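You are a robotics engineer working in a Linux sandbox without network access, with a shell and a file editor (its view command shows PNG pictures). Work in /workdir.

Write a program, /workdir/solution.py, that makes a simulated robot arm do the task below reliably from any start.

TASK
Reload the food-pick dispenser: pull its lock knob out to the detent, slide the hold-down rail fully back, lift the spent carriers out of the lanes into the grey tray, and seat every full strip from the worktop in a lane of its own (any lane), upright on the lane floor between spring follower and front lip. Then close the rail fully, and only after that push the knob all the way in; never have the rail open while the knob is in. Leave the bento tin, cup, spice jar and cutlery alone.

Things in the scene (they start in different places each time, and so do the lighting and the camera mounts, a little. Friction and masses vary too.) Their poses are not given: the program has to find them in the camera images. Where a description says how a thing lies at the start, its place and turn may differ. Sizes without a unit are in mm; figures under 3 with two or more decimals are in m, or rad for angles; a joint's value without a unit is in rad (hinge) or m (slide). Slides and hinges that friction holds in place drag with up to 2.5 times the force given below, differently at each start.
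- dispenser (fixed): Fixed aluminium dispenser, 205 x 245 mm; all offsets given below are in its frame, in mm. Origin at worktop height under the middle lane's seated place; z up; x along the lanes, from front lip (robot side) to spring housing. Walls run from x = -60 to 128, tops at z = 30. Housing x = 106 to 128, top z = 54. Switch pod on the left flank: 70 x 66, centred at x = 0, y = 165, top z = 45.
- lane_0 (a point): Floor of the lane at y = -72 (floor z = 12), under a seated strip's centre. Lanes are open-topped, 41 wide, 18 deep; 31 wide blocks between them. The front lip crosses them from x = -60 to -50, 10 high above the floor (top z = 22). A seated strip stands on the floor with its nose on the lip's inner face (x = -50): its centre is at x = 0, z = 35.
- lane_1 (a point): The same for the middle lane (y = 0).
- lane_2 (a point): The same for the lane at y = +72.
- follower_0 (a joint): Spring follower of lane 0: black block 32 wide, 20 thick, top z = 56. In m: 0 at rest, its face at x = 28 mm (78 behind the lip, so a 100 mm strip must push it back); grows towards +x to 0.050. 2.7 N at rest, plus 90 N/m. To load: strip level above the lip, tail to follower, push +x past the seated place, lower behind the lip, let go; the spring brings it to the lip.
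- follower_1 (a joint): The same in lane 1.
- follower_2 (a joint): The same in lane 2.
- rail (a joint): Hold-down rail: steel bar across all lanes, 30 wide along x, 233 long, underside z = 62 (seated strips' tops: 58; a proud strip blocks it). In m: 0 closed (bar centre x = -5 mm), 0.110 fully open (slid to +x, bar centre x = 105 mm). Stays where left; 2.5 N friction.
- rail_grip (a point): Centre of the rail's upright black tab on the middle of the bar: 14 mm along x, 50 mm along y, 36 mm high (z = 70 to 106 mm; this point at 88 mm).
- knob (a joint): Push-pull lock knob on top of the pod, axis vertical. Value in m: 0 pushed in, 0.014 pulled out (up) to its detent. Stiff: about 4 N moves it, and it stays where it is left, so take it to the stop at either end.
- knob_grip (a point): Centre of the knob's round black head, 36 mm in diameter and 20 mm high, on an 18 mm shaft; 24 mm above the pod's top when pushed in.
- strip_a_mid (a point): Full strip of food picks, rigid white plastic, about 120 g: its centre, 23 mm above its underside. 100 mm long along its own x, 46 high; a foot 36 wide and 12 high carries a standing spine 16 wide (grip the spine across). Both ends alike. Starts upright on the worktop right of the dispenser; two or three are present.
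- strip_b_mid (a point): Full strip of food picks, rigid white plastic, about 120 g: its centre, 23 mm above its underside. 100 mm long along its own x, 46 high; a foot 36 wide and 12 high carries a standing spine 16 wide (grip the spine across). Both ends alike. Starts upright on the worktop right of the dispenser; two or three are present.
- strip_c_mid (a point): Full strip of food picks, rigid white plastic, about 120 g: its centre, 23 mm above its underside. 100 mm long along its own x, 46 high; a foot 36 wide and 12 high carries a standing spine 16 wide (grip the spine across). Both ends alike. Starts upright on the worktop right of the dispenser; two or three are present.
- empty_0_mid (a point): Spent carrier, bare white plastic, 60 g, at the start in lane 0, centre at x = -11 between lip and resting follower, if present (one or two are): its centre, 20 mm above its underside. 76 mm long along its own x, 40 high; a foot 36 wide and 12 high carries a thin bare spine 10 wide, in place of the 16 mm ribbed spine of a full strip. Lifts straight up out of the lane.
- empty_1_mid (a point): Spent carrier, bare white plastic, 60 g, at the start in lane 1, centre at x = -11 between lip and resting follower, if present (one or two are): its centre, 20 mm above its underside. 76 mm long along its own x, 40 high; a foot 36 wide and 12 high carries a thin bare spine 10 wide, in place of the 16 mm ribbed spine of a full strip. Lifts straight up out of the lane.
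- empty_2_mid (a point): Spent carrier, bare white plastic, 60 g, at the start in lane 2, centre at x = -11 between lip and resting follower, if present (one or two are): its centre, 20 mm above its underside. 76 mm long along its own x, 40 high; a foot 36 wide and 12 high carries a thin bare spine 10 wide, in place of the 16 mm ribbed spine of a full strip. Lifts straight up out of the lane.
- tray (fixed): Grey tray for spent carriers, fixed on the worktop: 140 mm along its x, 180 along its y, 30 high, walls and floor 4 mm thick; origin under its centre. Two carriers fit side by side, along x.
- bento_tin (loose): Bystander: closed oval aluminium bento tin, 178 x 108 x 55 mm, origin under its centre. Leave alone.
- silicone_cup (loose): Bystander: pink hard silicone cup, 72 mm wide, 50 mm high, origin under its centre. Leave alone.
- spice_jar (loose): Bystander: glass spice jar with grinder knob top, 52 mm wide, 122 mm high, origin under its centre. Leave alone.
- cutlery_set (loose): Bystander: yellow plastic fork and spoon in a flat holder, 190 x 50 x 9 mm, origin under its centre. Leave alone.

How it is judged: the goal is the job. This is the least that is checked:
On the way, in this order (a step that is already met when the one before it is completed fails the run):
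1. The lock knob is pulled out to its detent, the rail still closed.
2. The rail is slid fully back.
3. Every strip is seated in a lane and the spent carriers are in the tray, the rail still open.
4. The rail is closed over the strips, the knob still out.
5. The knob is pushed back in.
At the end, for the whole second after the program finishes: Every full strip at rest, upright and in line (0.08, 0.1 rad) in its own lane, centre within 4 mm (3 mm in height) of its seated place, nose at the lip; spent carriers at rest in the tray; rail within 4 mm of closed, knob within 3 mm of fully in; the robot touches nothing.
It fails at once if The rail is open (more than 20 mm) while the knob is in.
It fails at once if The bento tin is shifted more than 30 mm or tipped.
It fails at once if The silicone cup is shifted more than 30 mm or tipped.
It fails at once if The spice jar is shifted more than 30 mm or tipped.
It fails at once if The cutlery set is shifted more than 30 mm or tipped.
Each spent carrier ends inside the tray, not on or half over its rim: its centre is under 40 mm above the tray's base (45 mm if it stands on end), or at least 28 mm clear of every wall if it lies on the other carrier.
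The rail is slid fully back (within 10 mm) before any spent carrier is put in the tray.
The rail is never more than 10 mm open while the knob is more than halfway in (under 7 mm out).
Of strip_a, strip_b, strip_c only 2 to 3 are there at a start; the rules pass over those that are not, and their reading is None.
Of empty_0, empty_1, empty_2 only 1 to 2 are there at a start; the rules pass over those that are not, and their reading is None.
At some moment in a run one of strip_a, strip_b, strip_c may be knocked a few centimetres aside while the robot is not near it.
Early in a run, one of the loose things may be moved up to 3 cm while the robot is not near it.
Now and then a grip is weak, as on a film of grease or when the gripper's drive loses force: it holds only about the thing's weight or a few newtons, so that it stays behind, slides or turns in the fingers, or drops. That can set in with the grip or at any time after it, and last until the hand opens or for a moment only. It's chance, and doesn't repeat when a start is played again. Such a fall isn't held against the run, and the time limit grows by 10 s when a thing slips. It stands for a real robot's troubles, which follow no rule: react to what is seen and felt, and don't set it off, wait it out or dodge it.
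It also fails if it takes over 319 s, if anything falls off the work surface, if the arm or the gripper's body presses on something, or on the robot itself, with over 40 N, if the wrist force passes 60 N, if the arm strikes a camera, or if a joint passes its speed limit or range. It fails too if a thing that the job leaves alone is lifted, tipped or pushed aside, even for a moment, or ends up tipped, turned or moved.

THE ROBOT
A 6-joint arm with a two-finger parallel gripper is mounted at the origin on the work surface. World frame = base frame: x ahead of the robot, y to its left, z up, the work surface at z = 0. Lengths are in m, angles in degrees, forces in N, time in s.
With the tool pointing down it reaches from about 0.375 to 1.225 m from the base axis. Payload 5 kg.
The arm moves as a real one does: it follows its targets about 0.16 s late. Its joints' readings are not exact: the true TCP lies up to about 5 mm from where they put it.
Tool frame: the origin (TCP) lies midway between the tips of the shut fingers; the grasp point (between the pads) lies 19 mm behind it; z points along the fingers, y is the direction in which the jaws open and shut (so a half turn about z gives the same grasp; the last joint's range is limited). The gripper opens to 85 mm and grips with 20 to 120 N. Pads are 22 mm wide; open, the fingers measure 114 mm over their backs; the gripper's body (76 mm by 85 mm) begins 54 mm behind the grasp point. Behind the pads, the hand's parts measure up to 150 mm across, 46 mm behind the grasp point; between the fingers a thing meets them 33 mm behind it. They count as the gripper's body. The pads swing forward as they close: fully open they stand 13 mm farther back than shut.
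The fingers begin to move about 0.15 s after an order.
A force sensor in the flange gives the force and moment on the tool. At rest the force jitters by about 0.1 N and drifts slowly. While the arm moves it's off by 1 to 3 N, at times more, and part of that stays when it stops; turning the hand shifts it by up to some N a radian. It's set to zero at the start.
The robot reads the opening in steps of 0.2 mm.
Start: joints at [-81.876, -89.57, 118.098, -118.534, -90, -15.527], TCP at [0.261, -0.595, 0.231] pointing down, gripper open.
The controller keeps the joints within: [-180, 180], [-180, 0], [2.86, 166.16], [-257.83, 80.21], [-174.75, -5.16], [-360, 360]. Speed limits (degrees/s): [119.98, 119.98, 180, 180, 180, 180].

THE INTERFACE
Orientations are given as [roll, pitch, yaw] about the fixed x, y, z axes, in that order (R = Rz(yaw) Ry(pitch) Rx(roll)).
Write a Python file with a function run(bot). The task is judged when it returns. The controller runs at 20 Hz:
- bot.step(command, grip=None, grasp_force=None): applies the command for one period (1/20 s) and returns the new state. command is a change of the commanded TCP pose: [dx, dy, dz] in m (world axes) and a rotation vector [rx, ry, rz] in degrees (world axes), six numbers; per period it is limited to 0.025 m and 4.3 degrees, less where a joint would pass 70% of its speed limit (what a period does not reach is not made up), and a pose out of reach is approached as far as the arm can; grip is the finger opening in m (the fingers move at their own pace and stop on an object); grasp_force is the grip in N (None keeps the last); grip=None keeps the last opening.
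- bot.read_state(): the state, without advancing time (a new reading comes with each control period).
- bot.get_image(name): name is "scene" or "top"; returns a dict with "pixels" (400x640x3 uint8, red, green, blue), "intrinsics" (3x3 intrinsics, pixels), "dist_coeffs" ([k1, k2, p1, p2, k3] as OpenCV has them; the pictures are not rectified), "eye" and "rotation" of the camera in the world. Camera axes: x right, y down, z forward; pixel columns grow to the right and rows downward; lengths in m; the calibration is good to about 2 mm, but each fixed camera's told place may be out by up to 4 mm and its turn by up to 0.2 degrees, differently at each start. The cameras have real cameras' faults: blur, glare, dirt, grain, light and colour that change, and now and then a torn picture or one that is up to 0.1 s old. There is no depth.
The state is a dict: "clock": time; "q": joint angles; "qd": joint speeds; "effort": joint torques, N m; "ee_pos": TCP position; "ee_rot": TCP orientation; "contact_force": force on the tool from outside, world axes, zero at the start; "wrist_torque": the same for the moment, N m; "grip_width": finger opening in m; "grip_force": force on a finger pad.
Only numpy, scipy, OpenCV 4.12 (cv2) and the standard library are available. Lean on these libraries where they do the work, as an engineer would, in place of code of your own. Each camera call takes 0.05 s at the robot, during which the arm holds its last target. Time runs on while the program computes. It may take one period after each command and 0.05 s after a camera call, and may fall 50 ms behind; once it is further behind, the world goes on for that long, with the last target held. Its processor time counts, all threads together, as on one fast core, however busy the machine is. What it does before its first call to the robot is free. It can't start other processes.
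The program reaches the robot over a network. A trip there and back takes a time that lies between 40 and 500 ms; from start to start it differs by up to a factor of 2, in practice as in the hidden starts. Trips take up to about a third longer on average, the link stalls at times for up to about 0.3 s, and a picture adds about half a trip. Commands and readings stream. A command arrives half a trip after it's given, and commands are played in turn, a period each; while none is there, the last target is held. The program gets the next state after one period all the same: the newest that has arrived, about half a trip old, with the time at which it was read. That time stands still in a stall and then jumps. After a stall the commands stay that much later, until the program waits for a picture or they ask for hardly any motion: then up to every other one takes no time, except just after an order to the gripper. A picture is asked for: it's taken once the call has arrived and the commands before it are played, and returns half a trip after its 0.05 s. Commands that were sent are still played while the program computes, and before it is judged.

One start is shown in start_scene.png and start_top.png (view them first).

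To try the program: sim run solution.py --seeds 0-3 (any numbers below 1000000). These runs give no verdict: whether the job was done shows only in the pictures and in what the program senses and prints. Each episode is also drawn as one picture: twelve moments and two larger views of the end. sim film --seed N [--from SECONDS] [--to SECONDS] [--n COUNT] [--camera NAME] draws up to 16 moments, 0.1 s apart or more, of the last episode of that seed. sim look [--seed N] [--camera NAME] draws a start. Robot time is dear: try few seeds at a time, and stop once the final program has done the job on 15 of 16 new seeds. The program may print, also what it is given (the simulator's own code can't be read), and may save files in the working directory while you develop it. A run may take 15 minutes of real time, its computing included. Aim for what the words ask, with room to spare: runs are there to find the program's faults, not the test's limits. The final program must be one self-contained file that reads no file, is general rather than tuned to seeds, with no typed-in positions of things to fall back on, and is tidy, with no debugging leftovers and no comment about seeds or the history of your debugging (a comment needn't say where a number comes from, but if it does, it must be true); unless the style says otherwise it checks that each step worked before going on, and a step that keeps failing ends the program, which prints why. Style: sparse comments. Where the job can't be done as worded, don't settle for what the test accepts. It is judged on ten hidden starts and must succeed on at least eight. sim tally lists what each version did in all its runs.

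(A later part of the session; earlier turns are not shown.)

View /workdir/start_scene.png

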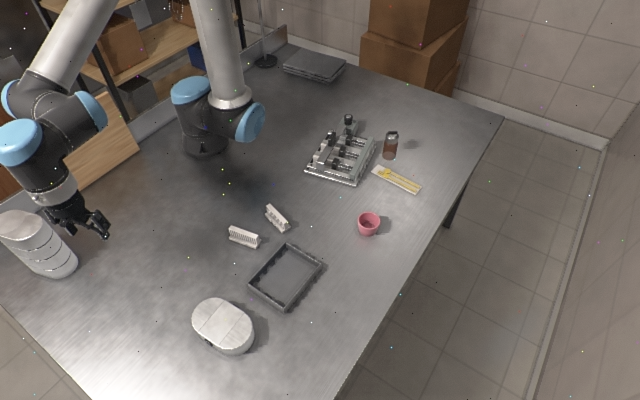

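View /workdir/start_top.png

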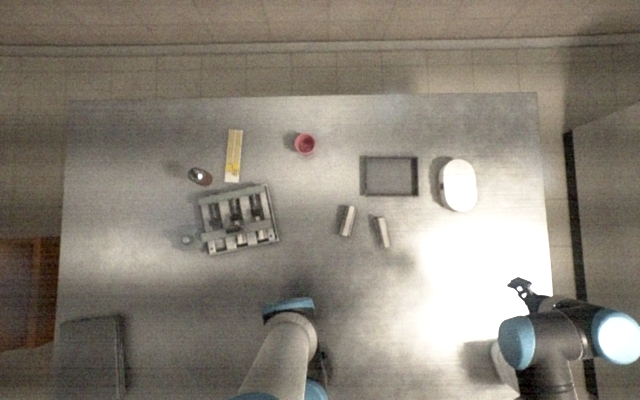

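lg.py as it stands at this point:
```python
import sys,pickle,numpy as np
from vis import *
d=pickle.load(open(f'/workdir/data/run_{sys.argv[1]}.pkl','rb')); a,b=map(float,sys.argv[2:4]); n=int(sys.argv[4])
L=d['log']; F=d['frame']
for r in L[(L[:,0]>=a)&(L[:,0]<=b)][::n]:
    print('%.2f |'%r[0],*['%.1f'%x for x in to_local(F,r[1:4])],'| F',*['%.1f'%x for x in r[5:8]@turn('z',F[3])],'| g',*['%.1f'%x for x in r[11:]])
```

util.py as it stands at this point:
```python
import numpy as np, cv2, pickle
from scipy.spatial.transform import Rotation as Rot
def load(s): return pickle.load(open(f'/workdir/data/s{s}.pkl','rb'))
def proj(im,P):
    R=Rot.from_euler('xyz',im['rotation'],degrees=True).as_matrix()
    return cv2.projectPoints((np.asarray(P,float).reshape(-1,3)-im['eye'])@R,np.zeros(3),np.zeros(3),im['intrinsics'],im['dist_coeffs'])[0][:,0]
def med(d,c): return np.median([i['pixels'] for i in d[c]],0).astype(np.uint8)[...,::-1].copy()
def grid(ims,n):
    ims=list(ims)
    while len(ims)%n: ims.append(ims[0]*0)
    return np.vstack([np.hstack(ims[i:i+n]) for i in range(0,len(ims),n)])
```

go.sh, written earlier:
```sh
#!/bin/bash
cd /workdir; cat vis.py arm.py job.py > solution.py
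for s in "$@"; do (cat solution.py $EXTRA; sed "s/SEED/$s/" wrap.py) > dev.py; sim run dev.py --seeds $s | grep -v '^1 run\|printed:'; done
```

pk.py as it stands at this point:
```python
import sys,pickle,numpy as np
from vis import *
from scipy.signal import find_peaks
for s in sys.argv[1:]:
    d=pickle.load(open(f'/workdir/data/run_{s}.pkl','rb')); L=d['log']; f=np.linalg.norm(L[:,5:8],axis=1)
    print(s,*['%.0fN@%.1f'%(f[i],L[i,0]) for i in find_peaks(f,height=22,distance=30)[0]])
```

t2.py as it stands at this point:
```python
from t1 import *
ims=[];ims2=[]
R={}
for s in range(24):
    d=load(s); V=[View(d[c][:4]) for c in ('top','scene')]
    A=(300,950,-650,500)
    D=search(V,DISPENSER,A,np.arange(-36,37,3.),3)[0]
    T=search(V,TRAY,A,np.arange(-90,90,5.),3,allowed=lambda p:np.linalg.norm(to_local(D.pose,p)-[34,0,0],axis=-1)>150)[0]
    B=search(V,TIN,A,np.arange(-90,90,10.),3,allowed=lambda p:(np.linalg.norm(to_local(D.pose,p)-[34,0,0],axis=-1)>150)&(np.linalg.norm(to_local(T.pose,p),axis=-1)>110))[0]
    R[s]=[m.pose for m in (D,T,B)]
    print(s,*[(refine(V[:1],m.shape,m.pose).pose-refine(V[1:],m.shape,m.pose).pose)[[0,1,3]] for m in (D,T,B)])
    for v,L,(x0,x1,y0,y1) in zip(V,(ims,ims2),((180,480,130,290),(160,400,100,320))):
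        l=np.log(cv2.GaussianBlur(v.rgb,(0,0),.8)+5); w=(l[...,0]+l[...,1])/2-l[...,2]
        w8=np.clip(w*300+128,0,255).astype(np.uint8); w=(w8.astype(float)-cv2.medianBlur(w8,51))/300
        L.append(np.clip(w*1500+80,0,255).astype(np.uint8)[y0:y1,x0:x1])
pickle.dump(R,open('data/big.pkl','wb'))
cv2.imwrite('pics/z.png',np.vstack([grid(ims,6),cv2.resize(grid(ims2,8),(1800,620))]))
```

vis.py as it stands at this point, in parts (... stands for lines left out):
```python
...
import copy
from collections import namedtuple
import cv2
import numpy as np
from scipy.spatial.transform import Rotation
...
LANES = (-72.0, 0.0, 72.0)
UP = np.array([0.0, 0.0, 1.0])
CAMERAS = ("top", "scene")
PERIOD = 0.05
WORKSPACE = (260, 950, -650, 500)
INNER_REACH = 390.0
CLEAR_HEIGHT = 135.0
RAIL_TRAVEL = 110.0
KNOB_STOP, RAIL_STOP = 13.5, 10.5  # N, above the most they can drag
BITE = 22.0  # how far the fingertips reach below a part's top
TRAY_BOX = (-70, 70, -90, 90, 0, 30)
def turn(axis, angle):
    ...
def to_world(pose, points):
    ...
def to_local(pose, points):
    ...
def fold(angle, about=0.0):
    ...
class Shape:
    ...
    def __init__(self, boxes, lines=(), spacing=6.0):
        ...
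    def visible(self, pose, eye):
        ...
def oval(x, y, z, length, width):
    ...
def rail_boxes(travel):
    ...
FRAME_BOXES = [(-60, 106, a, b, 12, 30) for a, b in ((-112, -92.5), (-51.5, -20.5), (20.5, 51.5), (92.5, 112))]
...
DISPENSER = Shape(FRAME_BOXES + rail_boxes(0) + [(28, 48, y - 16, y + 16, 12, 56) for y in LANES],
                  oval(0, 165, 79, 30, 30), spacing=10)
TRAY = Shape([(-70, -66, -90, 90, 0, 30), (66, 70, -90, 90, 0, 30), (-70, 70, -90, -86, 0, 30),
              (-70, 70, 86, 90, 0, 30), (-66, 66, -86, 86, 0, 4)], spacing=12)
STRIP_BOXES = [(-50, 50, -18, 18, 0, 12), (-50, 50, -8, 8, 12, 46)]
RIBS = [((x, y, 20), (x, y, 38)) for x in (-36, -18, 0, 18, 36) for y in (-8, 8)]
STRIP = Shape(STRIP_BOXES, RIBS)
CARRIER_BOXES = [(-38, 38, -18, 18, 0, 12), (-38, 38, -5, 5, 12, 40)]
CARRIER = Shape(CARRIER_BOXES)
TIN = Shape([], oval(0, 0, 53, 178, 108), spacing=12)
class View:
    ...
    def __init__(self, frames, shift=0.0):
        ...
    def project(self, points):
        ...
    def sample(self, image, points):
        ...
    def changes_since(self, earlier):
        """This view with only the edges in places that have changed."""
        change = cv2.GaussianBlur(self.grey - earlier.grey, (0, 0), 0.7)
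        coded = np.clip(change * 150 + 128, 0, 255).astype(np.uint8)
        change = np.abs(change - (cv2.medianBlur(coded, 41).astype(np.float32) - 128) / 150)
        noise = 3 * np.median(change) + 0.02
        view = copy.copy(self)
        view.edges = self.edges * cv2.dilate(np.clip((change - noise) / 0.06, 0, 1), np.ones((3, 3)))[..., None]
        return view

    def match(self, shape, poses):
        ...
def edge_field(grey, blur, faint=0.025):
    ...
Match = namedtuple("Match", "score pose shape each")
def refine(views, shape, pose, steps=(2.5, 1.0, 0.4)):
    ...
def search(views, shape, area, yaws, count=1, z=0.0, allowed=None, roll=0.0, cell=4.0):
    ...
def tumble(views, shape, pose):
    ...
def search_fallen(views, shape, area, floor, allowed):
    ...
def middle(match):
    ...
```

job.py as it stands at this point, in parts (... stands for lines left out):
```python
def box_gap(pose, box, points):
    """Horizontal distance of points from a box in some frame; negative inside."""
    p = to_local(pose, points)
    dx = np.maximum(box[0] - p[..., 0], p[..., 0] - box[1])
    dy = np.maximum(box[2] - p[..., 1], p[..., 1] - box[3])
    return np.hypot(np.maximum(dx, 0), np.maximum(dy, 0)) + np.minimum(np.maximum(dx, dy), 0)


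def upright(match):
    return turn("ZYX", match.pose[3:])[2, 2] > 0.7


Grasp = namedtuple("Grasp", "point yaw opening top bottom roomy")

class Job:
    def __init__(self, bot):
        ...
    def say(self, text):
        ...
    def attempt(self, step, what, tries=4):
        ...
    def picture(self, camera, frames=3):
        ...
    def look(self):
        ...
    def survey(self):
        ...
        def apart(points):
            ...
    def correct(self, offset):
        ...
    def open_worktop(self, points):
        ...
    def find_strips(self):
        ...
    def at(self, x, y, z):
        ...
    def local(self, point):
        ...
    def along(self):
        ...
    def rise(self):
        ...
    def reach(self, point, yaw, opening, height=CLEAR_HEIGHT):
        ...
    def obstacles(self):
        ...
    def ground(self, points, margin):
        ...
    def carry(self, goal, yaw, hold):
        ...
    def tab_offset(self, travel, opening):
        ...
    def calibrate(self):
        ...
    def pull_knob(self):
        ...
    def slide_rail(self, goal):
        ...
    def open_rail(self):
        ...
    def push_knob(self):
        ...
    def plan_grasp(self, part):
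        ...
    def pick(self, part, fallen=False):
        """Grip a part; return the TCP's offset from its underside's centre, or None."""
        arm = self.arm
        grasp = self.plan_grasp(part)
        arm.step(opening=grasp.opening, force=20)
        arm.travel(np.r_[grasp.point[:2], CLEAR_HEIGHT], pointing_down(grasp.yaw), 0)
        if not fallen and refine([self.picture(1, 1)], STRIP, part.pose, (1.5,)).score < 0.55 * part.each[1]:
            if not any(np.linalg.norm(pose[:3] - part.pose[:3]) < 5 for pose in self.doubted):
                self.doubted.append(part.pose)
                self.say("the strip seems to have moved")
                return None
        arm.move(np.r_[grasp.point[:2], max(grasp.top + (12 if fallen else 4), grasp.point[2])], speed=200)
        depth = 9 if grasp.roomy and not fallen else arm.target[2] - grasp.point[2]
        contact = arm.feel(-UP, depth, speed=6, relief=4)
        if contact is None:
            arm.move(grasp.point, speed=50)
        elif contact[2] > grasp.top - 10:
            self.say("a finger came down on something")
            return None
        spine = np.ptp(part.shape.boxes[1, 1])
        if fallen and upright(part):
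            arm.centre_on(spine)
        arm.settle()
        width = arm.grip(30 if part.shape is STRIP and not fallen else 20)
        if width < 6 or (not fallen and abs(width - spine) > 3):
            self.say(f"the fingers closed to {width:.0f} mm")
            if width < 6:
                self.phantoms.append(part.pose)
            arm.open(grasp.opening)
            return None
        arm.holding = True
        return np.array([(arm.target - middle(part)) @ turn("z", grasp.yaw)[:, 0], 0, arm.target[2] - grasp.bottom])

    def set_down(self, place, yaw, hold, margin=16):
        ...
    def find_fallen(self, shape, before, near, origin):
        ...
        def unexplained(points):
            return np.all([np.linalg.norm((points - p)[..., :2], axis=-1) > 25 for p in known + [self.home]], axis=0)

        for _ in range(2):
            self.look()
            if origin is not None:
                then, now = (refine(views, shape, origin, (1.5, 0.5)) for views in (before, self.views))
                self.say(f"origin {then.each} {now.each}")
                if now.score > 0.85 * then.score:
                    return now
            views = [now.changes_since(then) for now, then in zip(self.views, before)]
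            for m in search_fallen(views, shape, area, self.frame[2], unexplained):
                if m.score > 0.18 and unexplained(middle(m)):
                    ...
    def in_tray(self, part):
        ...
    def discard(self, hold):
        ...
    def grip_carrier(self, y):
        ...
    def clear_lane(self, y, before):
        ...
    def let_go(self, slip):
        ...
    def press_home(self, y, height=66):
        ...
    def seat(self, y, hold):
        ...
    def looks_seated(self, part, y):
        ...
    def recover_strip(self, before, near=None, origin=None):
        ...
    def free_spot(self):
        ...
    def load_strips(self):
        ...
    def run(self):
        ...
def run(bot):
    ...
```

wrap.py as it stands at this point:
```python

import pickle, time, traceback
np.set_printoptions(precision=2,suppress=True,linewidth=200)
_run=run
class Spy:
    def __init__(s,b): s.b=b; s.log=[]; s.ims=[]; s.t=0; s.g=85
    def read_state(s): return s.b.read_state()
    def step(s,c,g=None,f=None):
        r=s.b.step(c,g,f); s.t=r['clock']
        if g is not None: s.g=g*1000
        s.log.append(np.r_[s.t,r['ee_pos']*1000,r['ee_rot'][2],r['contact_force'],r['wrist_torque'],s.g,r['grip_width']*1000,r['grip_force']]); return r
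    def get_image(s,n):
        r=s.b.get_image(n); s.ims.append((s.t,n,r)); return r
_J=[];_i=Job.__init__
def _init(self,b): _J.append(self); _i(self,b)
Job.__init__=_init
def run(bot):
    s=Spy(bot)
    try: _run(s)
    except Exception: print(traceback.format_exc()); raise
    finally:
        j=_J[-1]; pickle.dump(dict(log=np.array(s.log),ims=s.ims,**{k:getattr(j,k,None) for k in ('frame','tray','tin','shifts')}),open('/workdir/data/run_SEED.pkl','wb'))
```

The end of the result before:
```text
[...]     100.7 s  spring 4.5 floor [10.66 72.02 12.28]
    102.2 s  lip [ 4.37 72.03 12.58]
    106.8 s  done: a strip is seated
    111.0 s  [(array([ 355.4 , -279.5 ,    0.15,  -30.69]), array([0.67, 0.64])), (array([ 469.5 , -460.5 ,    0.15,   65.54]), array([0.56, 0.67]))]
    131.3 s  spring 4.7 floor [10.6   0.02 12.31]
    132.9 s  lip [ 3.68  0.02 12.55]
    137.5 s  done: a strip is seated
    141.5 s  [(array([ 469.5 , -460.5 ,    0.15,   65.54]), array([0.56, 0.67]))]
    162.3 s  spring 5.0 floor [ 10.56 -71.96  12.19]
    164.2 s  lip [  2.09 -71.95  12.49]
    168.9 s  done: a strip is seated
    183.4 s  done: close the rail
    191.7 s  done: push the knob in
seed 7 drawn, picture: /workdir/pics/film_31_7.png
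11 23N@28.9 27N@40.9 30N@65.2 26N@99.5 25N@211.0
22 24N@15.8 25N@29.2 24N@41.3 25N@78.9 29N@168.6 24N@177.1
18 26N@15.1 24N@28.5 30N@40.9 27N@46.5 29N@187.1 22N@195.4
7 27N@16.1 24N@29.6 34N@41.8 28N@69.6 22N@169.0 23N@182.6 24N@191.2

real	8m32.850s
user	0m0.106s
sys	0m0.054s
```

```bash
cd /workdir; python3 lg.py 11 69.8 72.3 3; echo; python3 lg.py 11 141 167 8; cat > df.py <<'E'
from util import *
from vis import *
import sys
def looks(s):
    d=pickle.load(open(f'/workdir/data/run_{s}.pkl','rb')); I=d['ims']; out=[]; i=0
    while i<len(I):
        if I[i][1]=='top': out.append((I[i][0],[View([x[2] for x in I[i+3*k:i+3*k+3]],d['shifts'][k]) for k in (0,1)])); i+=6
        else: i+=1
    return d,out
if __name__=='__main__':
  ims=[]
  for s in sys.argv[1:]:
    d,L=looks(s)
    for k,(x0,y0) in enumerate(((190,90),(170,90))):
        v=L[3][1][k]; c=v.changes_since(L[1][1][k])
        ims+=[v.rgb[y0:y0+240,x0:x0+250,::-1].astype(np.uint8),np.dstack([np.linalg.norm(c.edges,axis=2)*255]*3)[y0:y0+240,x0:x0+250].astype(np.uint8)]
  cv2.imwrite('pics/z.png',cv2.resize(grid(ims,4),None,fx=1.5,fy=1.5))
E
python3 df.py 11 22 18 7
```

View /workdir/pics/z.png

```text
69.82 | -11.2 -0.1 37.3 | F 0.5 0.7 -0.0 | g 34.0 34.0 0.0
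69.97 | -11.1 -0.0 34.5 | F 1.3 -0.1 0.6 | g 34.0 34.0 0.0
70.12 | -11.0 -0.0 34.1 | F 1.5 0.3 0.7 | g 34.0 34.0 0.0
70.27 | -11.0 0.0 34.0 | F 1.3 0.2 0.6 | g 0.0 34.0 0.0
70.42 | -11.0 0.0 34.0 | F 1.2 0.2 0.8 | g 0.0 34.0 0.0
70.57 | -11.0 0.0 34.0 | F 1.3 0.0 0.8 | g 0.0 25.6 0.0
70.72 | -10.9 0.0 34.1 | F 0.9 0.0 2.1 | g 0.0 9.4 21.7
70.87 | -10.9 0.0 34.1 | F 1.2 -0.1 2.5 | g 0.0 9.4 21.8
71.02 | -11.0 0.0 34.0 | F 1.5 0.3 1.1 | g 0.0 9.9 4.1
71.17 | -11.0 0.0 34.0 | F 1.5 0.4 1.0 | g 0.0 9.9 3.9
71.32 | -11.0 0.0 34.0 | F 1.2 0.3 0.6 | g 0.0 9.9 3.8
71.47 | -11.1 -0.0 35.8 | F 0.7 0.2 0.2 | g 0.0 9.9 3.6
71.62 | -11.1 -0.0 40.8 | F 1.1 0.2 -0.1 | g 0.0 9.9 3.0
71.77 | -11.0 0.0 45.0 | F 1.3 -0.1 0.3 | g 0.0 9.9 3.8
71.92 | -11.2 -0.1 51.2 | F 1.0 0.7 -1.5 | g 0.0 9.8 3.8
72.07 | -11.0 -0.0 70.5 | F 0.7 0.6 0.3 | g 34.0 0.0 0.0
72.22 | -10.6 0.1 88.6 | F 0.8 0.0 1.8 | g 34.0 0.0 0.0

141.93 | -164.0 -816.5 231.2 | F 1.0 0.9 0.5 | g 40.0 0.0 0.0
142.32 | -161.8 -810.1 229.6 | F 0.0 -1.4 0.6 | g 40.0 25.8 0.0
142.72 | -128.1 -707.0 204.1 | F 2.7 2.5 0.7 | g 40.0 39.9 0.0
143.12 | -84.9 -572.6 170.6 | F 2.2 0.6 0.2 | g 40.0 39.9 0.0
143.49 | -48.5 -457.3 141.9 | F 2.3 3.3 0.2 | g 40.0 39.9 0.0
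143.93 | -40.2 -429.0 134.9 | F 1.1 1.4 0.6 | g 40.0 39.9 0.0
144.57 | -40.1 -428.9 134.3 | F 0.8 1.5 1.2 | g 40.0 39.9 0.0
144.97 | -39.8 -429.1 82.9 | F 1.4 1.3 0.6 | g 40.0 39.9 0.0
145.37 | -40.2 -428.8 50.4 | F 1.3 1.4 0.8 | g 40.0 39.9 0.0
145.77 | -40.1 -428.8 50.0 | F 1.6 2.3 0.8 | g 40.0 39.9 0.0
146.17 | -40.1 -428.8 48.0 | F 1.0 2.2 0.5 | g 40.0 39.9 0.0
146.57 | -40.1 -428.8 45.7 | F 0.9 1.8 0.4 | g 40.0 39.9 0.0
146.97 | -40.1 -428.8 43.2 | F 1.0 1.6 0.4 | g 40.0 39.9 0.0
147.37 | -40.2 -428.8 41.1 | F 1.1 1.7 0.6 | g 40.0 39.9 0.0
147.77 | -40.1 -428.9 40.9 | F 1.0 1.8 0.8 | g 40.0 39.9 0.0
148.17 | -40.2 -428.8 27.3 | F 2.3 2.0 -0.1 | g 40.0 39.9 0.0
148.57 | -40.2 -428.8 24.0 | F 0.8 1.8 0.7 | g 40.0 39.9 0.0
148.97 | -40.1 -428.8 24.0 | F 0.9 2.1 1.0 | g 0.0 28.0 0.0
149.37 | -40.0 -428.9 24.1 | F 1.4 1.7 2.7 | g 0.0 15.5 29.7
149.77 | -40.2 -428.8 24.3 | F 0.8 1.8 -0.9 | g 0.0 15.5 29.2
150.17 | -40.2 -428.8 34.6 | F 1.2 1.7 -0.8 | g 0.0 15.5 29.2
150.57 | -40.0 -428.9 63.8 | F 2.3 2.0 -0.8 | g 0.0 15.5 29.2
150.97 | -39.3 -401.1 71.9 | F 1.2 0.0 -0.6 | g 0.0 15.6 13.4
151.37 | -36.3 -264.4 71.9 | F 1.2 1.2 -1.7 | g 0.0 15.1 36.5
151.77 | -33.8 -115.7 72.0 | F 2.4 1.2 -0.9 | g 0.0 15.1 36.5
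152.17 | -32.9 -7.4 72.0 | F 0.8 2.5 -0.5 | g 0.0 15.1 36.5
152.57 | -33.1 -0.1 71.9 | F 0.9 0.5 -0.8 | g 0.0 15.1 36.5
152.97 | -32.9 0.0 68.8 | F 0.8 0.4 0.4 | g 0.0 15.1 36.5
153.37 | -33.1 -0.0 61.0 | F 1.1 0.3 -0.5 | g 0.0 15.1 36.5
153.77 | -33.1 -0.0 60.8 | F 0.9 0.6 -0.5 | g 0.0 15.1 36.5
154.17 | -33.1 -0.0 58.7 | F 1.3 0.4 -0.9 | g 0.0 15.1 36.5
154.57 | -33.1 -0.0 56.3 | F 0.7 0.1 -0.1 | g 0.0 15.1 36.5
154.97 | -33.1 -0.0 53.9 | F 1.6 0.4 -0.6 | g 0.0 15.1 36.5
155.37 | -32.4 0.2 52.6 | F -0.5 0.6 11.6 | g 0.0 15.1 38.2
155.77 | -25.3 -0.0 55.7 | F 0.6 1.3 -1.0 | g 0.0 15.1 36.5
156.17 | -8.3 -0.0 55.5 | F -3.6 0.9 0.1 | g 0.0 15.1 36.7
156.57 | 8.2 -0.0 55.4 | F -4.0 0.3 0.6 | g 0.0 15.1 36.7
156.97 | 10.3 -0.0 53.8 | F -4.6 0.6 0.7 | g 0.0 15.1 36.7
157.37 | 10.3 -0.0 51.8 | F -4.6 0.3 0.7 | g 0.0 15.1 36.7
157.77 | 10.3 -0.0 49.8 | F -4.7 0.6 0.8 | g 0.0 15.1 36.7
157.97 | 10.3 -0.0 48.7 | F -4.4 0.6 1.0 | g 0.0 15.1 36.7
158.57 | 10.3 -0.0 46.8 | F -4.6 0.1 0.8 | g 0.0 15.1 36.7
158.97 | 10.3 -0.0 44.9 | F -4.1 0.4 1.2 | g 0.0 15.1 36.7
159.37 | 10.4 -0.0 43.1 | F -4.9 0.0 4.5 | g 0.0 15.1 37.2
159.77 | 10.8 0.1 43.1 | F -2.8 0.3 3.5 | g 0.0 15.1 37.0
160.17 | 10.5 0.0 43.1 | F -3.2 1.0 2.8 | g 0.0 15.1 37.0
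160.57 | 9.3 0.0 43.1 | F -3.2 1.5 2.5 | g 0.0 15.1 36.9
160.97 | 7.0 0.0 43.1 | F -3.2 1.2 2.5 | g 0.0 15.1 36.9
161.37 | 4.6 0.0 43.1 | F -2.6 1.0 1.8 | g 0.0 15.1 36.9
161.77 | 2.3 0.0 43.1 | F 1.1 0.8 -1.1 | g 0.0 15.1 36.5
162.17 | 2.0 -0.0 43.6 | F 3.7 0.4 -0.9 | g 34.0 15.1 36.5
162.57 | 2.3 0.0 43.3 | F 1.2 0.4 0.5 | g 34.0 34.0 0.0
162.80 | 2.2 -0.0 46.1 | F 0.7 0.1 -0.3 | g 0.0 34.0 0.0
163.37 | 2.1 0.1 71.5 | F 1.5 0.7 0.7 | g 0.0 31.6 0.0
163.77 | -0.0 0.0 71.9 | F 1.3 0.4 0.7 | g 0.0 0.0 0.0
164.17 | -0.1 -0.0 67.4 | F 1.0 0.2 0.8 | g 0.0 0.0 0.0
164.57 | -0.0 0.0 66.0 | F 1.2 0.5 0.9 | g 0.0 0.0 0.0
164.97 | -0.0 0.0 65.3 | F 1.3 0.4 1.2 | g 0.0 0.0 0.0
165.37 | -0.0 0.0 63.4 | F 1.3 0.8 0.6 | g 0.0 0.0 0.0
165.77 | -0.0 0.0 61.4 | F 0.9 0.8 1.3 | g 0.0 0.0 0.0
166.17 | -0.0 0.0 59.4 | F 0.8 0.3 0.8 | g 0.0 0.0 0.0
166.57 | -0.0 0.0 58.3 | F 0.8 0.3 1.9 | g 0.0 0.0 0.4
166.97 | 0.1 0.2 58.0 | F -7.3 -0.3 18.2 | g 0.0 0.0 8.7
```

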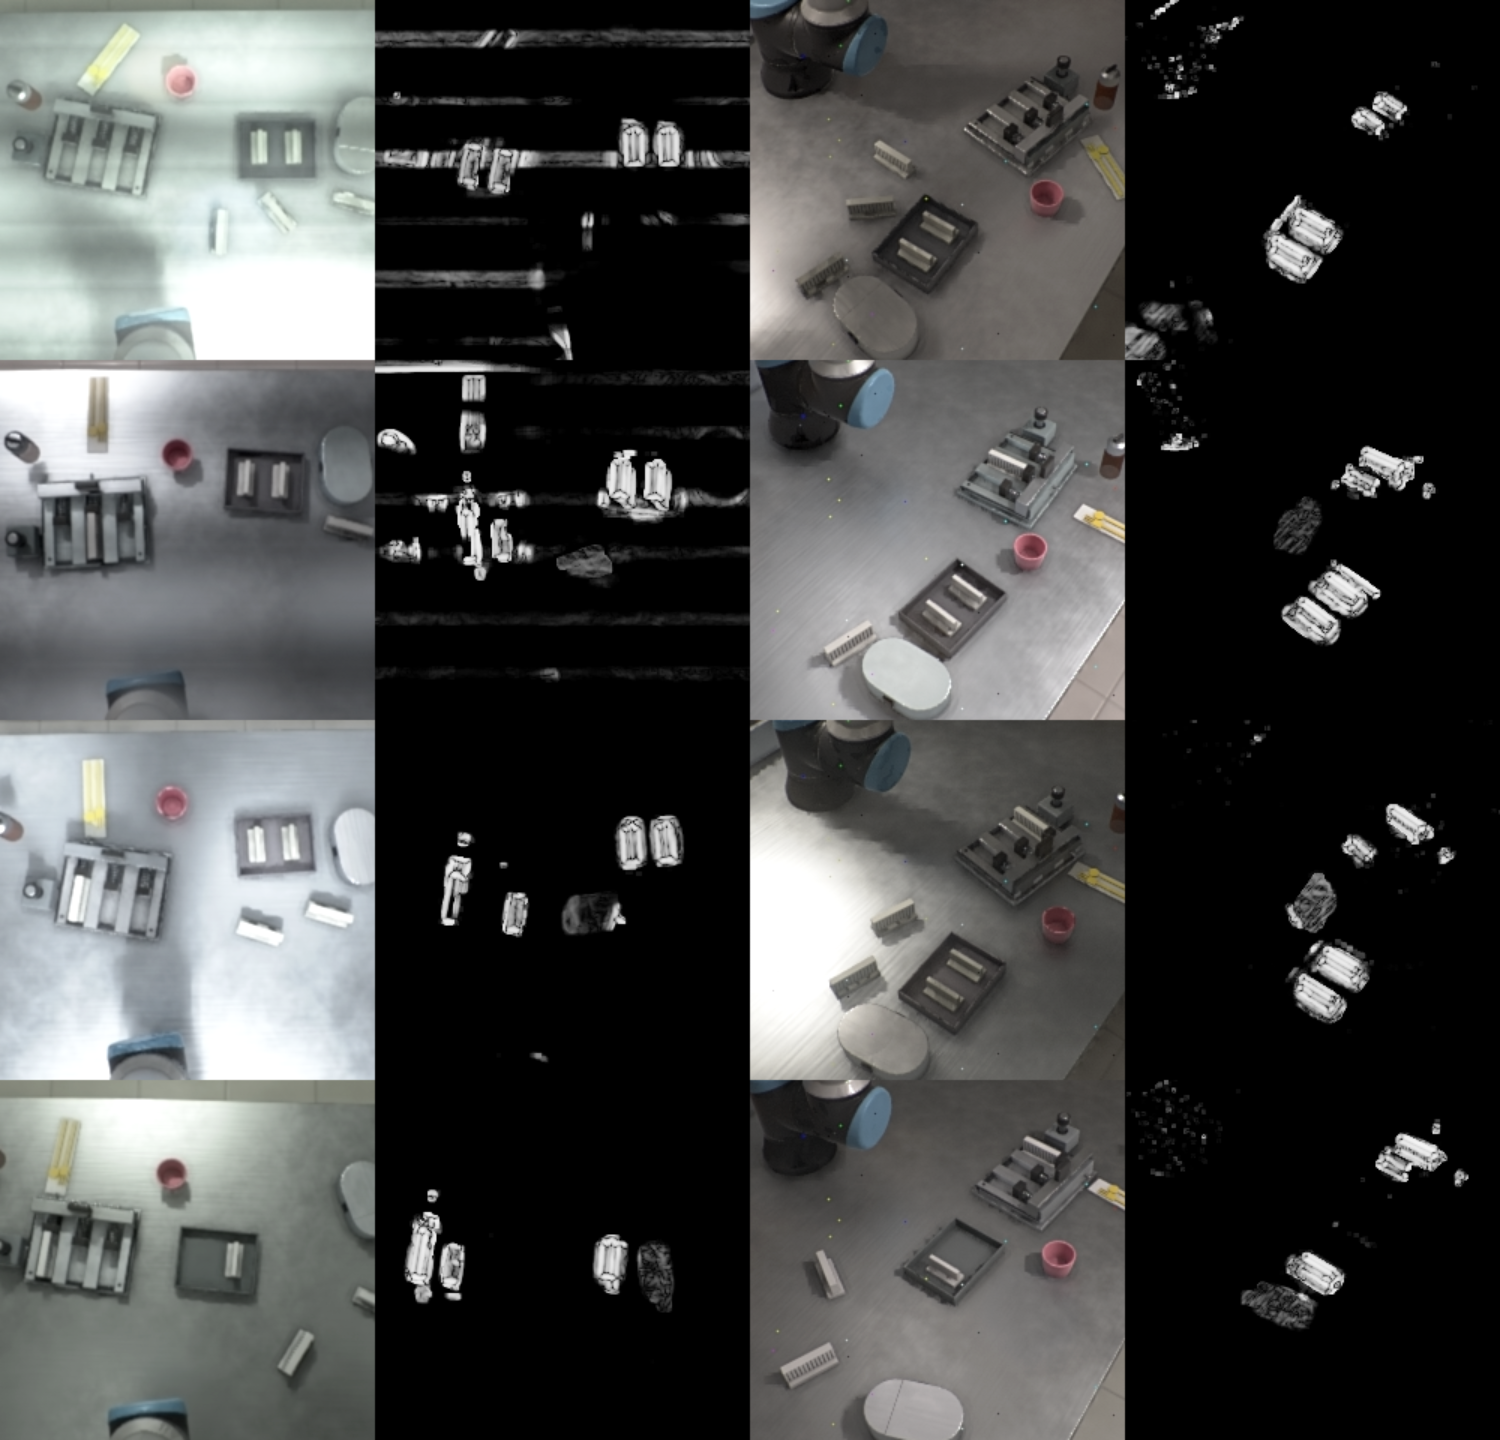

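```bash
cd /workdir; cat > ed.py <<'E'
def edit(f,*pairs):
    s=open(f).read()
    for a,b in zip(pairs[::2],pairs[1::2]):
        assert a in s,a
        s=s.replace(a,b)
    open(f,'w').write(s)
E
python3 - <<'E'
from ed import edit
edit('vis.py',"        coded = np","        change -= np.median(change, axis=1, keepdims=True)  # flicker comes in rows\n        coded = np")
edit('job.py',"            if origin is not None:","            if origin is not None and not among(origin, self.phantoms):",
"if not any(np.linalg.norm(pose[:3] - part.pose[:3]) < 5 for pose in self.doubted):","if not among(part.pose, self.doubted):",
"m.score > 0.18 and unexplained(middle(m)):","m.score > 0.18 and unexplained(middle(m)) and not among(m.pose, self.phantoms):",
"def upright(",'''def among(pose, poses):
    return any(np.linalg.norm(pose[:3] - other[:3]) < 7 for other in poses)


def upright(''')
edit('wrap.py',"        r=s.b.step(c,g,f)",'''        j=_J[-1]; Q=globals().get('DROPS',{}).get(SEED)
        if Q and j.arm.holding and not getattr(s,'n',0) and Q[0](*j.local(j.arm.target),j.arm.width):
            Q.pop(0); s.n=7; g=(j.arm.width+4)/1000; print('   INJECT',s.t,j.local(j.arm.target))
        elif getattr(s,'n',0):
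            s.n-=1
            if s.n==0: g=0
        r=s.b.step(c,g,f)''')
E
cat > inj.py <<'E'

C=lambda Y:(lambda x,y,z,w:w<12 and y<Y)
S=lambda Y:(lambda x,y,z,w:13<w<18 and Y<y<Y+30 and z>45 and STAGE[0])
PUSH=lambda X:(lambda x,y,z,w:13<w<18 and y>-80 and z<55 and x>X and STAGE[0])
STAGE=[0]; _seat=Job.seat
def _s(self,*a):
    STAGE[0]=1
    try: return _seat(self,*a)
    finally: STAGE[0]=0
Job.seat=_s
DROPS={0:[C(-85),PUSH(0)],1:[C(-20),S(-260)],2:[lambda x,y,z,w:w<12 and z>60,S(-130)],4:[C(-130),S(-25)]}
E
cat > lk.py <<'E'
from df import *
ims=[]
for a in sys.argv[1:]:
    s,*T=a.split(':'); d,L=looks(s)
    for t in T:
        t0,V=min(L,key=lambda l:abs(l[0]-float(t)))
        for v in V:
            x,y=v.project(to_world(d['frame'],(10,-150,20))).astype(int)
            im=v.rgb[y-65:y+65,x-85:x+85,::-1]; im=(np.clip(im/np.percentile(im,99.5),0,1)**.8*255).astype(np.uint8)
            im=cv2.resize(im,None,fx=2.8,fy=2.8,interpolation=cv2.INTER_CUBIC); cv2.putText(im,f'{s} {t0:.0f}',(5,20),0,.7,(0,255,255),2); ims.append(im)
cv2.imwrite('pics/z.png',grid(ims,4))
E
EXTRA=inj.py ./go.sh 0 1 2 4; python3 pk.py 0 1 2 4
```

```text
seed 0: stopped at 67.39 s: the program stopped with an error, or used up its computing time (67.39 s, 1.86 s of it while the program computed)
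  peaks (forces smoothed over 0.04 s; joint_speed as a share of its limit): {'wrist_N': 31.78, 'joint_speed': 0.48}
    Traceback (most recent call last):
      File "/workdir/dev.py", line 868, in run
        try: _run(s)
             ~~~~^^^
      File "/workdir/dev.py", line 830, in run
        job.run()
        ~~~~~~~^^
      File "/workdir/dev.py", line 819, in run
        self.clear_lane(y, before)
        ~~~~~~~~~~~~~~~^^^^^^^^^^^
      File "/workdir/dev.py", line 707, in clear_lane
        part = self.find_fallen(CARRIER, before, near, np.r_[self.at(-11, y, 12), self.frame[3:]])
      File "/workdir/dev.py", line 670, in find_fallen
        for m in search_fallen(views, shape, area, self.frame[2], unexplained):
                 ~~~~~~~~~~~~~^^^^^^^^^^^^^^^^^^^^^^^^^^^^^^^^^^^^^^^^^^^^^^^^
      File "/workdir/dev.py", line 221, in search_fallen
        found += [tumble(views, shape, m.pose) for m in search(views, shape, area, yaws, 3, floor + z, allowed, roll)]
                                                        ~~~~~~^^^^^^^^^^^^^^^^^^^^^^^^^^^^^^^^^^^^^^^^^^^^^^^^^^^^^^^
      File "/workdir/dev.py", line 192, in search
        total += layers[h, a, b][i:i + rows, j:j + cols]
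    ValueError: operands could not be broadcast together with shapes (95,95) (95,0) (95,95) 
     28.9 s  done: pull the knob out
     46.9 s  done: open the rail
       INJECT 61.9 [ 76.95 -97.43 110.  ]
     62.6 s  lost hold of a part: it slipped out of the fingers
     66.2 s  origin [0.52 0.23] [0.44 0.14]
    Traceback (most recent call last):
      File "/workdir/dev.py", line 868, in run
        try: _run(s)
             ~~~~^^^
      File "/workdir/dev.py", line 830, in run
        job.run()
        ~~~~~~~^^
      File "/workdir/dev.py", line 819, in run
        self.clear_lane(y, before)
        ~~~~~~~~~~~~~~~^^^^^^^^^^^
      File "/workdir/dev.py", line 707, in clear_lane
        part = self.find_fallen(CARRIER, before, near, np.r_[self.at(-11, y, 12), self.frame[3:]])
      File "/workdir/dev.py", line 670, in find_fallen
        for m in search_fallen(views, shape, area, self.frame[2], unexplained):
                 ~~~~~~~~~~~~~^^^^^^^^^^^^^^^^^^^^^^^^^^^^^^^^^^^^^^^^^^^^^^^^
      File "/workdir/dev.py", line 221, in search_fallen
        found += [tumble(views, shape, m.pose) for m in search(views, shape, area, yaws, 3, floor + z, allowed, roll)]
                                                        ~~~~~~^^^^^^^^^^^^^^^^^^^^^^^^^^^^^^^^^^^^^^^^^^^^^^^^^^^^^^^
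      File "/workdir/dev.py", line 192, in search
        total += layers[h, a, b][i:i + rows, j:j + cols]
    ValueError: operands could not be broadcast together with shapes (95,95) (95,0) (95,95) 
seed 0 drawn, picture: /workdir/pics/film_32_0.png
seed 1: stopped at 91.71 s: the program stopped with an error, or used up its computing time (91.71 s, 2.12 s of it while the program computed)
  peaks (forces smoothed over 0.04 s; joint_speed as a share of its limit): {'wrist_N': 26.85, 'joint_speed': 0.51}
    Traceback (most recent call last):
      File "/workdir/dev.py", line 797, in load_strips
        self.seat(y, hold)
        ~~~~~~~~~^^^^^^^^^
      File "/workdir/dev.py", line 840, in _s
        try: return _seat(self,*a)
                    ~~~~~^^^^^^^^^
      File "/workdir/dev.py", line 728, in seat
        self.carry(self.at(-33, y, 37), self.frame[3], hold)
        ~~~~~~~~~~^^^^^^^^^^^^^^^^^^^^^^^^^^^^^^^^^^^^^^^^^^
      File "/workdir/dev.py", line 529, in carry
        arm.travel(goal, pointing_down(yaw), max(height, arm.target[2]))
        ~~~~~~~~~~^^^^^^^^^^^^^^^^^^^^^^^^^^^^^^^^^^^^^^^^^^^^^^^^^^^^^^
      File "/workdir/dev.py", line 318, in travel
        self.move(above, attitude)
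        ~~~~~~~~~^^^^^^^^^^^^^^^^^
      File "/workdir/dev.py", line 297, in move
        self.step(point, Rotation.from_rotvec(twist * share) * first)
        ~~~~~~~~~^^^^^^^^^^^^^^^^^^^^^^^^^^^^^^^^^^^^^^^^^^^^^^^^^^^^
      File "/workdir/dev.py", line 270, in step
        raise Slip("it slipped out of the fingers")
    program.Slip: it slipped out of the fingers
    
    During handling of the above exception, another exception occurred:
    
    Traceback (most recent call last):
      File "/workdir/dev.py", line 868, in run
        try: _run(s)
             ~~~~^^^
      File "/workdir/dev.py", line 830, in run
        job.run()
        ~~~~~~~^^
      File "/workdir/dev.py", line 822, in run
        self.load_strips()
        ~~~~~~~~~~~~~~~~^^
      File "/workdir/dev.py", line 801, in load_strips
        self.recover_strip(self.views, self.let_go(slip), strip.pose)
        ~~~~~~~~~~~~~~~~~~^^^^^^^^^^^^^^^^^^^^^^^^^^^^^^^^^^^^^^^^^^^
      File "/workdir/dev.py", line 750, in recover_strip
        part = self.find_fallen(STRIP, before, near, origin)
      File "/workdir/dev.py", line 670, in find_fallen
        for m in search_fallen(views, shape, area, self.frame[2], unexplained):
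                 ~~~~~~~~~~~~~^^^^^^^^^^^^^^^^^^^^^^^^^^^^^^^^^^^^^^^^^^^^^^^^
      File "/workdir/dev.py", line 221, in search_fallen
        found += [tumble(views, shape, m.pose) for m in search(views, shape, area, yaws, 3, floor + z, allowed, roll)]
                                                        ~~~~~~^^^^^^^^^^^^^^^^^^^^^^^^^^^^^^^^^^^^^^^^^^^^^^^^^^^^^^^
      File "/workdir/dev.py", line 192, in search
        total += layers[h, a, b][i:i + rows, j:j + cols]
    ValueError: operands could not be broadcast together with shapes (96,95) (96,0) (96,95) 
     28.8 s  done: pull the knob out
     46.8 s  done: open the rail
       INJECT 57.2667 [-11.  -72.   34.5]
     62.8 s  done: a spent carrier is in the tray
     75.1 s  [(array([ 341.1 , -223.  ,    0.11,  -44.68]), array([0.6 , 0.57])), (array([ 527.  , -227.5 ,    0.11,   72.46]), array([0.53, 0.52]))]
       INJECT 85.4667 [-166.9  -258.55   72.  ]
     86.2 s  lost hold of a part: it slipped out of the fingers
     90.3 s  origin [0.6  0.57] [0.06 0.06]
    Traceback (most recent call last):
      File "/workdir/dev.py", line 797, in load_strips
        self.seat(y, hold)
        ~~~~~~~~~^^^^^^^^^
      File "/workdir/dev.py", line 840, in _s
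        try: return _seat(self,*a)
                    ~~~~~^^^^^^^^^
      File "/workdir/dev.py", line 728, in seat
        self.carry(self.at(-33, y, 37), self.frame[3], hold)
        ~~~~~~~~~~^^^^^^^^^^^^^^^^^^^^^^^^^^^^^^^^^^^^^^^^^^
      File "/workdir/dev.py", line 529, in carry
        arm.travel(goal, pointing_down(yaw), max(height, arm.target[2]))
        ~~~~~~~~~~^^^^^^^^^^^^^^^^^^^^^^^^^^^^^^^^^^^^^^^^^^^^^^^^^^^^^^
      File "/workdir/dev.py", line 318, in travel
        self.move(above, attitude)
        ~~~~~~~~~^^^^^^^^^^^^^^^^^
      File "/workdir/dev.py", line 297, in move
        self.step(point, Rotation.from_rotvec(twist * share) * first)
        ~~~~~~~~~^^^^^^^^^^^^^^^^^^^^^^^^^^^^^^^^^^^^^^^^^^^^^^^^^^^^
      File "/workdir/dev.py", line 270, in step
        raise Slip("it slipped out of the fingers")
    program.Slip: it slipped out of the fingers
    
    During handling of the above exception, another exception occurred:
    
    Traceback (most recent call last):
      File "/workdir/dev.py", line 868, in run
        try: _run(s)
             ~~~~^^^
      File "/workdir/dev.py", line 830, in run
        job.run()
        ~~~~~~~^^
      File "/workdir/dev.py", line 822, in run
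        self.load_strips()
        ~~~~~~~~~~~~~~~~^^
      File "/workdir/dev.py", line 801, in load_strips
        self.recover_strip(self.views, self.let_go(slip), strip.pose)
        ~~~~~~~~~~~~~~~~~~^^^^^^^^^^^^^^^^^^^^^^^^^^^^^^^^^^^^^^^^^^^
      File "/workdir/dev.py", line 750, in recover_strip
        part = self.find_fallen(STRIP, before, near, origin)
      File "/workdir/dev.py", line 670, in find_fallen
        for m in search_fallen(views, shape, area, self.frame[2], unexplained):
                 ~~~~~~~~~~~~~^^^^^^^^^^^^^^^^^^^^^^^^^^^^^^^^^^^^^^^^^^^^^^^^
      File "/workdir/dev.py", line 221, in search_fallen
        found += [tumble(views, shape, m.pose) for m in search(views, shape, area, yaws, 3, floor + z, allowed, roll)]
                                                        ~~~~~~^^^^^^^^^^^^^^^^^^^^^^^^^^^^^^^^^^^^^^^^^^^^^^^^^^^^^^^
      File "/workdir/dev.py", line 192, in search
        total += layers[h, a, b][i:i + rows, j:j + cols]
    ValueError: operands could not be broadcast together with shapes (96,95) (96,0) (96,95) 
seed 1 drawn, picture: /workdir/pics/film_33_1.png
seed 2: stopped at 120.56 s: the program stopped with an error, or used up its computing time (120.56 s, 2.0 s of it while the program computed)
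  peaks (forces smoothed over 0.04 s; joint_speed as a share of its limit): {'wrist_N': 29.33, 'joint_speed': 0.49}
    Traceback (most recent call last):
      File "/workdir/dev.py", line 797, in load_strips
        self.seat(y, hold)
        ~~~~~~~~~^^^^^^^^^
      File "/workdir/dev.py", line 840, in _s
        try: return _seat(self,*a)
                    ~~~~~^^^^^^^^^
      File "/workdir/dev.py", line 728, in seat
        self.carry(self.at(-33, y, 37), self.frame[3], hold)
        ~~~~~~~~~~^^^^^^^^^^^^^^^^^^^^^^^^^^^^^^^^^^^^^^^^^^
      File "/workdir/dev.py", line 529, in carry
        arm.travel(goal, pointing_down(yaw), max(height, arm.target[2]))
        ~~~~~~~~~~^^^^^^^^^^^^^^^^^^^^^^^^^^^^^^^^^^^^^^^^^^^^^^^^^^^^^^
      File "/workdir/dev.py", line 321, in travel
        self.settle()
        ~~~~~~~~~~~^^
      File "/workdir/dev.py", line 275, in settle
        self.step()
        ~~~~~~~~~^^
      File "/workdir/dev.py", line 270, in step
        raise Slip("it slipped out of the fingers")
    program.Slip: it slipped out of the fingers
    
    During handling of the above exception, another exception occurred:
    
    Traceback (most recent call last):
      File "/workdir/dev.py", line 868, in run
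        try: _run(s)
             ~~~~^^^
      File "/workdir/dev.py", line 830, in run
        job.run()
        ~~~~~~~^^
      File "/workdir/dev.py", line 822, in run
        self.load_strips()
        ~~~~~~~~~~~~~~~~^^
      File "/workdir/dev.py", line 801, in load_strips
        self.recover_strip(self.views, self.let_go(slip), strip.pose)
        ~~~~~~~~~~~~~~~~~~^^^^^^^^^^^^^^^^^^^^^^^^^^^^^^^^^^^^^^^^^^^
      File "/workdir/dev.py", line 750, in recover_strip
        part = self.find_fallen(STRIP, before, near, origin)
      File "/workdir/dev.py", line 670, in find_fallen
        for m in search_fallen(views, shape, area, self.frame[2], unexplained):
                 ~~~~~~~~~~~~~^^^^^^^^^^^^^^^^^^^^^^^^^^^^^^^^^^^^^^^^^^^^^^^^
      File "/workdir/dev.py", line 221, in search_fallen
        found += [tumble(views, shape, m.pose) for m in search(views, shape, area, yaws, 3, floor + z, allowed, roll)]
                                                        ~~~~~~^^^^^^^^^^^^^^^^^^^^^^^^^^^^^^^^^^^^^^^^^^^^^^^^^^^^^^^
      File "/workdir/dev.py", line 192, in search
        total += layers[h, a, b][i:i + rows, j:j + cols]
    ValueError: operands could not be broadcast together with shapes (95,95) (95,0) (95,95) 
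     29.6 s  done: pull the knob out
     47.5 s  done: open the rail
       INJECT 62.3417 [-11.     0.    66.92]
     63.1 s  lost hold of a part: it slipped out of the fingers
     67.2 s  origin [0.61 0.23] [0.63 0.24]
     92.7 s  done: a spent carrier is in the tray
    102.4 s  [(array([ 487.4 , -306.4 ,    0.14,   32.86]), array([0.66, 0.57])), (array([ 365.4 , -340.1 ,    0.14,    7.72]), array([0.64, 0.5 ]))]
       INJECT 113.8833 [  -5.92 -127.53   98.  ]
    114.6 s  lost hold of a part: it slipped out of the fingers
    119.0 s  origin [0.66 0.57] [-0.01  0.06]
    Traceback (most recent call last):
      File "/workdir/dev.py", line 797, in load_strips
        self.seat(y, hold)
        ~~~~~~~~~^^^^^^^^^
      File "/workdir/dev.py", line 840, in _s
        try: return _seat(self,*a)
                    ~~~~~^^^^^^^^^
      File "/workdir/dev.py", line 728, in seat
        self.carry(self.at(-33, y, 37), self.frame[3], hold)
        ~~~~~~~~~~^^^^^^^^^^^^^^^^^^^^^^^^^^^^^^^^^^^^^^^^^^
      File "/workdir/dev.py", line 529, in carry
        arm.travel(goal, pointing_down(yaw), max(height, arm.target[2]))
        ~~~~~~~~~~^^^^^^^^^^^^^^^^^^^^^^^^^^^^^^^^^^^^^^^^^^^^^^^^^^^^^^
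      File "/workdir/dev.py", line 321, in travel
        self.settle()
        ~~~~~~~~~~~^^
      File "/workdir/dev.py", line 275, in settle
        self.step()
        ~~~~~~~~~^^
      File "/workdir/dev.py", line 270, in step
        raise Slip("it slipped out of the fingers")
    program.Slip: it slipped out of the fingers
    
    During handling of the above exception, another exception occurred:
    
    Traceback (most recent call last):
      File "/workdir/dev.py", line 868, in run
        try: _run(s)
             ~~~~^^^
      File "/workdir/dev.py", line 830, in run
        job.run()
        ~~~~~~~^^
      File "/workdir/dev.py", line 822, in run
        self.load_strips()
        ~~~~~~~~~~~~~~~~^^
      File "/workdir/dev.py", line 801, in load_strips
        self.recover_strip(self.views, self.let_go(slip), strip.pose)
        ~~~~~~~~~~~~~~~~~~^^^^^^^^^^^^^^^^^^^^^^^^^^^^^^^^^^^^^^^^^^^
      File "/workdir/dev.py", line 750, in recover_strip
        part = self.find_fallen(STRIP, before, near, origin)
      File "/workdir/dev.py", line 670, in find_fallen
        for m in search_fallen(views, shape, area, self.frame[2], unexplained):
                 ~~~~~~~~~~~~~^^^^^^^^^^^^^^^^^^^^^^^^^^^^^^^^^^^^^^^^^^^^^^^^
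      File "/workdir/dev.py", line 221, in search_fallen
        found += [tumble(views, shape, m.pose) for m in search(views, shape, area, yaws, 3, floor + z, allowed, roll)]
                                                        ~~~~~~^^^^^^^^^^^^^^^^^^^^^^^^^^^^^^^^^^^^^^^^^^^^^^^^^^^^^^^
      File "/workdir/dev.py", line 192, in search
        total += layers[h, a, b][i:i + rows, j:j + cols]
    ValueError: operands could not be broadcast together with shapes (95,95) (95,0) (95,95) 
seed 2 drawn, picture: /workdir/pics/film_34_2.png
seed 4: stopped at 69.14 s: the program stopped with an error, or used up its computing time (69.14 s, 1.64 s of it while the program computed)
  peaks (forces smoothed over 0.04 s; joint_speed as a share of its limit): {'wrist_N': 23.9, 'joint_speed': 0.5}
    Traceback (most recent call last):
      File "/workdir/dev.py", line 868, in run
        try: _run(s)
             ~~~~^^^
      File "/workdir/dev.py", line 830, in run
        job.run()
        ~~~~~~~^^
      File "/workdir/dev.py", line 819, in run
        self.clear_lane(y, before)
        ~~~~~~~~~~~~~~~^^^^^^^^^^^
      File "/workdir/dev.py", line 707, in clear_lane
        part = self.find_fallen(CARRIER, before, near, np.r_[self.at(-11, y, 12), self.frame[3:]])
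      File "/workdir/dev.py", line 670, in find_fallen
        for m in search_fallen(views, shape, area, self.frame[2], unexplained):
                 ~~~~~~~~~~~~~^^^^^^^^^^^^^^^^^^^^^^^^^^^^^^^^^^^^^^^^^^^^^^^^
      File "/workdir/dev.py", line 221, in search_fallen
        found += [tumble(views, shape, m.pose) for m in search(views, shape, area, yaws, 3, floor + z, allowed, roll)]
                                                        ~~~~~~^^^^^^^^^^^^^^^^^^^^^^^^^^^^^^^^^^^^^^^^^^^^^^^^^^^^^^^
      File "/workdir/dev.py", line 192, in search
        total += layers[h, a, b][i:i + rows, j:j + cols]
    ValueError: operands could not be broadcast together with shapes (95,95) (95,0) (95,95) 
     28.2 s  done: pull the knob out
     46.0 s  done: open the rail
       INJECT 64.2667 [  92.28 -141.81  146.  ]
     65.0 s  lost hold of a part: it slipped out of the fingers
     68.0 s  origin [0.64 0.3 ] [0.42 0.26]
    Traceback (most recent call last):
      File "/workdir/dev.py", line 868, in run
        try: _run(s)
             ~~~~^^^
      File "/workdir/dev.py", line 830, in run
        job.run()
        ~~~~~~~^^
      File "/workdir/dev.py", line 819, in run
        self.clear_lane(y, before)
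        ~~~~~~~~~~~~~~~^^^^^^^^^^^
      File "/workdir/dev.py", line 707, in clear_lane
        part = self.find_fallen(CARRIER, before, near, np.r_[self.at(-11, y, 12), self.frame[3:]])
      File "/workdir/dev.py", line 670, in find_fallen
        for m in search_fallen(views, shape, area, self.frame[2], unexplained):
                 ~~~~~~~~~~~~~^^^^^^^^^^^^^^^^^^^^^^^^^^^^^^^^^^^^^^^^^^^^^^^^
      File "/workdir/dev.py", line 221, in search_fallen
        found += [tumble(views, shape, m.pose) for m in search(views, shape, area, yaws, 3, floor + z, allowed, roll)]
                                                        ~~~~~~^^^^^^^^^^^^^^^^^^^^^^^^^^^^^^^^^^^^^^^^^^^^^^^^^^^^^^^
      File "/workdir/dev.py", line 192, in search
        total += layers[h, a, b][i:i + rows, j:j + cols]
    ValueError: operands could not be broadcast together with shapes (95,95) (95,0) (95,95) 
seed 4 drawn, picture: /workdir/pics/film_35_4.png
0 33N@15.0 24N@21.2 22N@37.2 27N@38.9 39N@40.8 26N@46.5
1 25N@28.4 28N@40.9 23N@62.4
2 31N@15.3 22N@21.9 25N@29.1 31N@41.4 30N@92.3
4 26N@27.9
```

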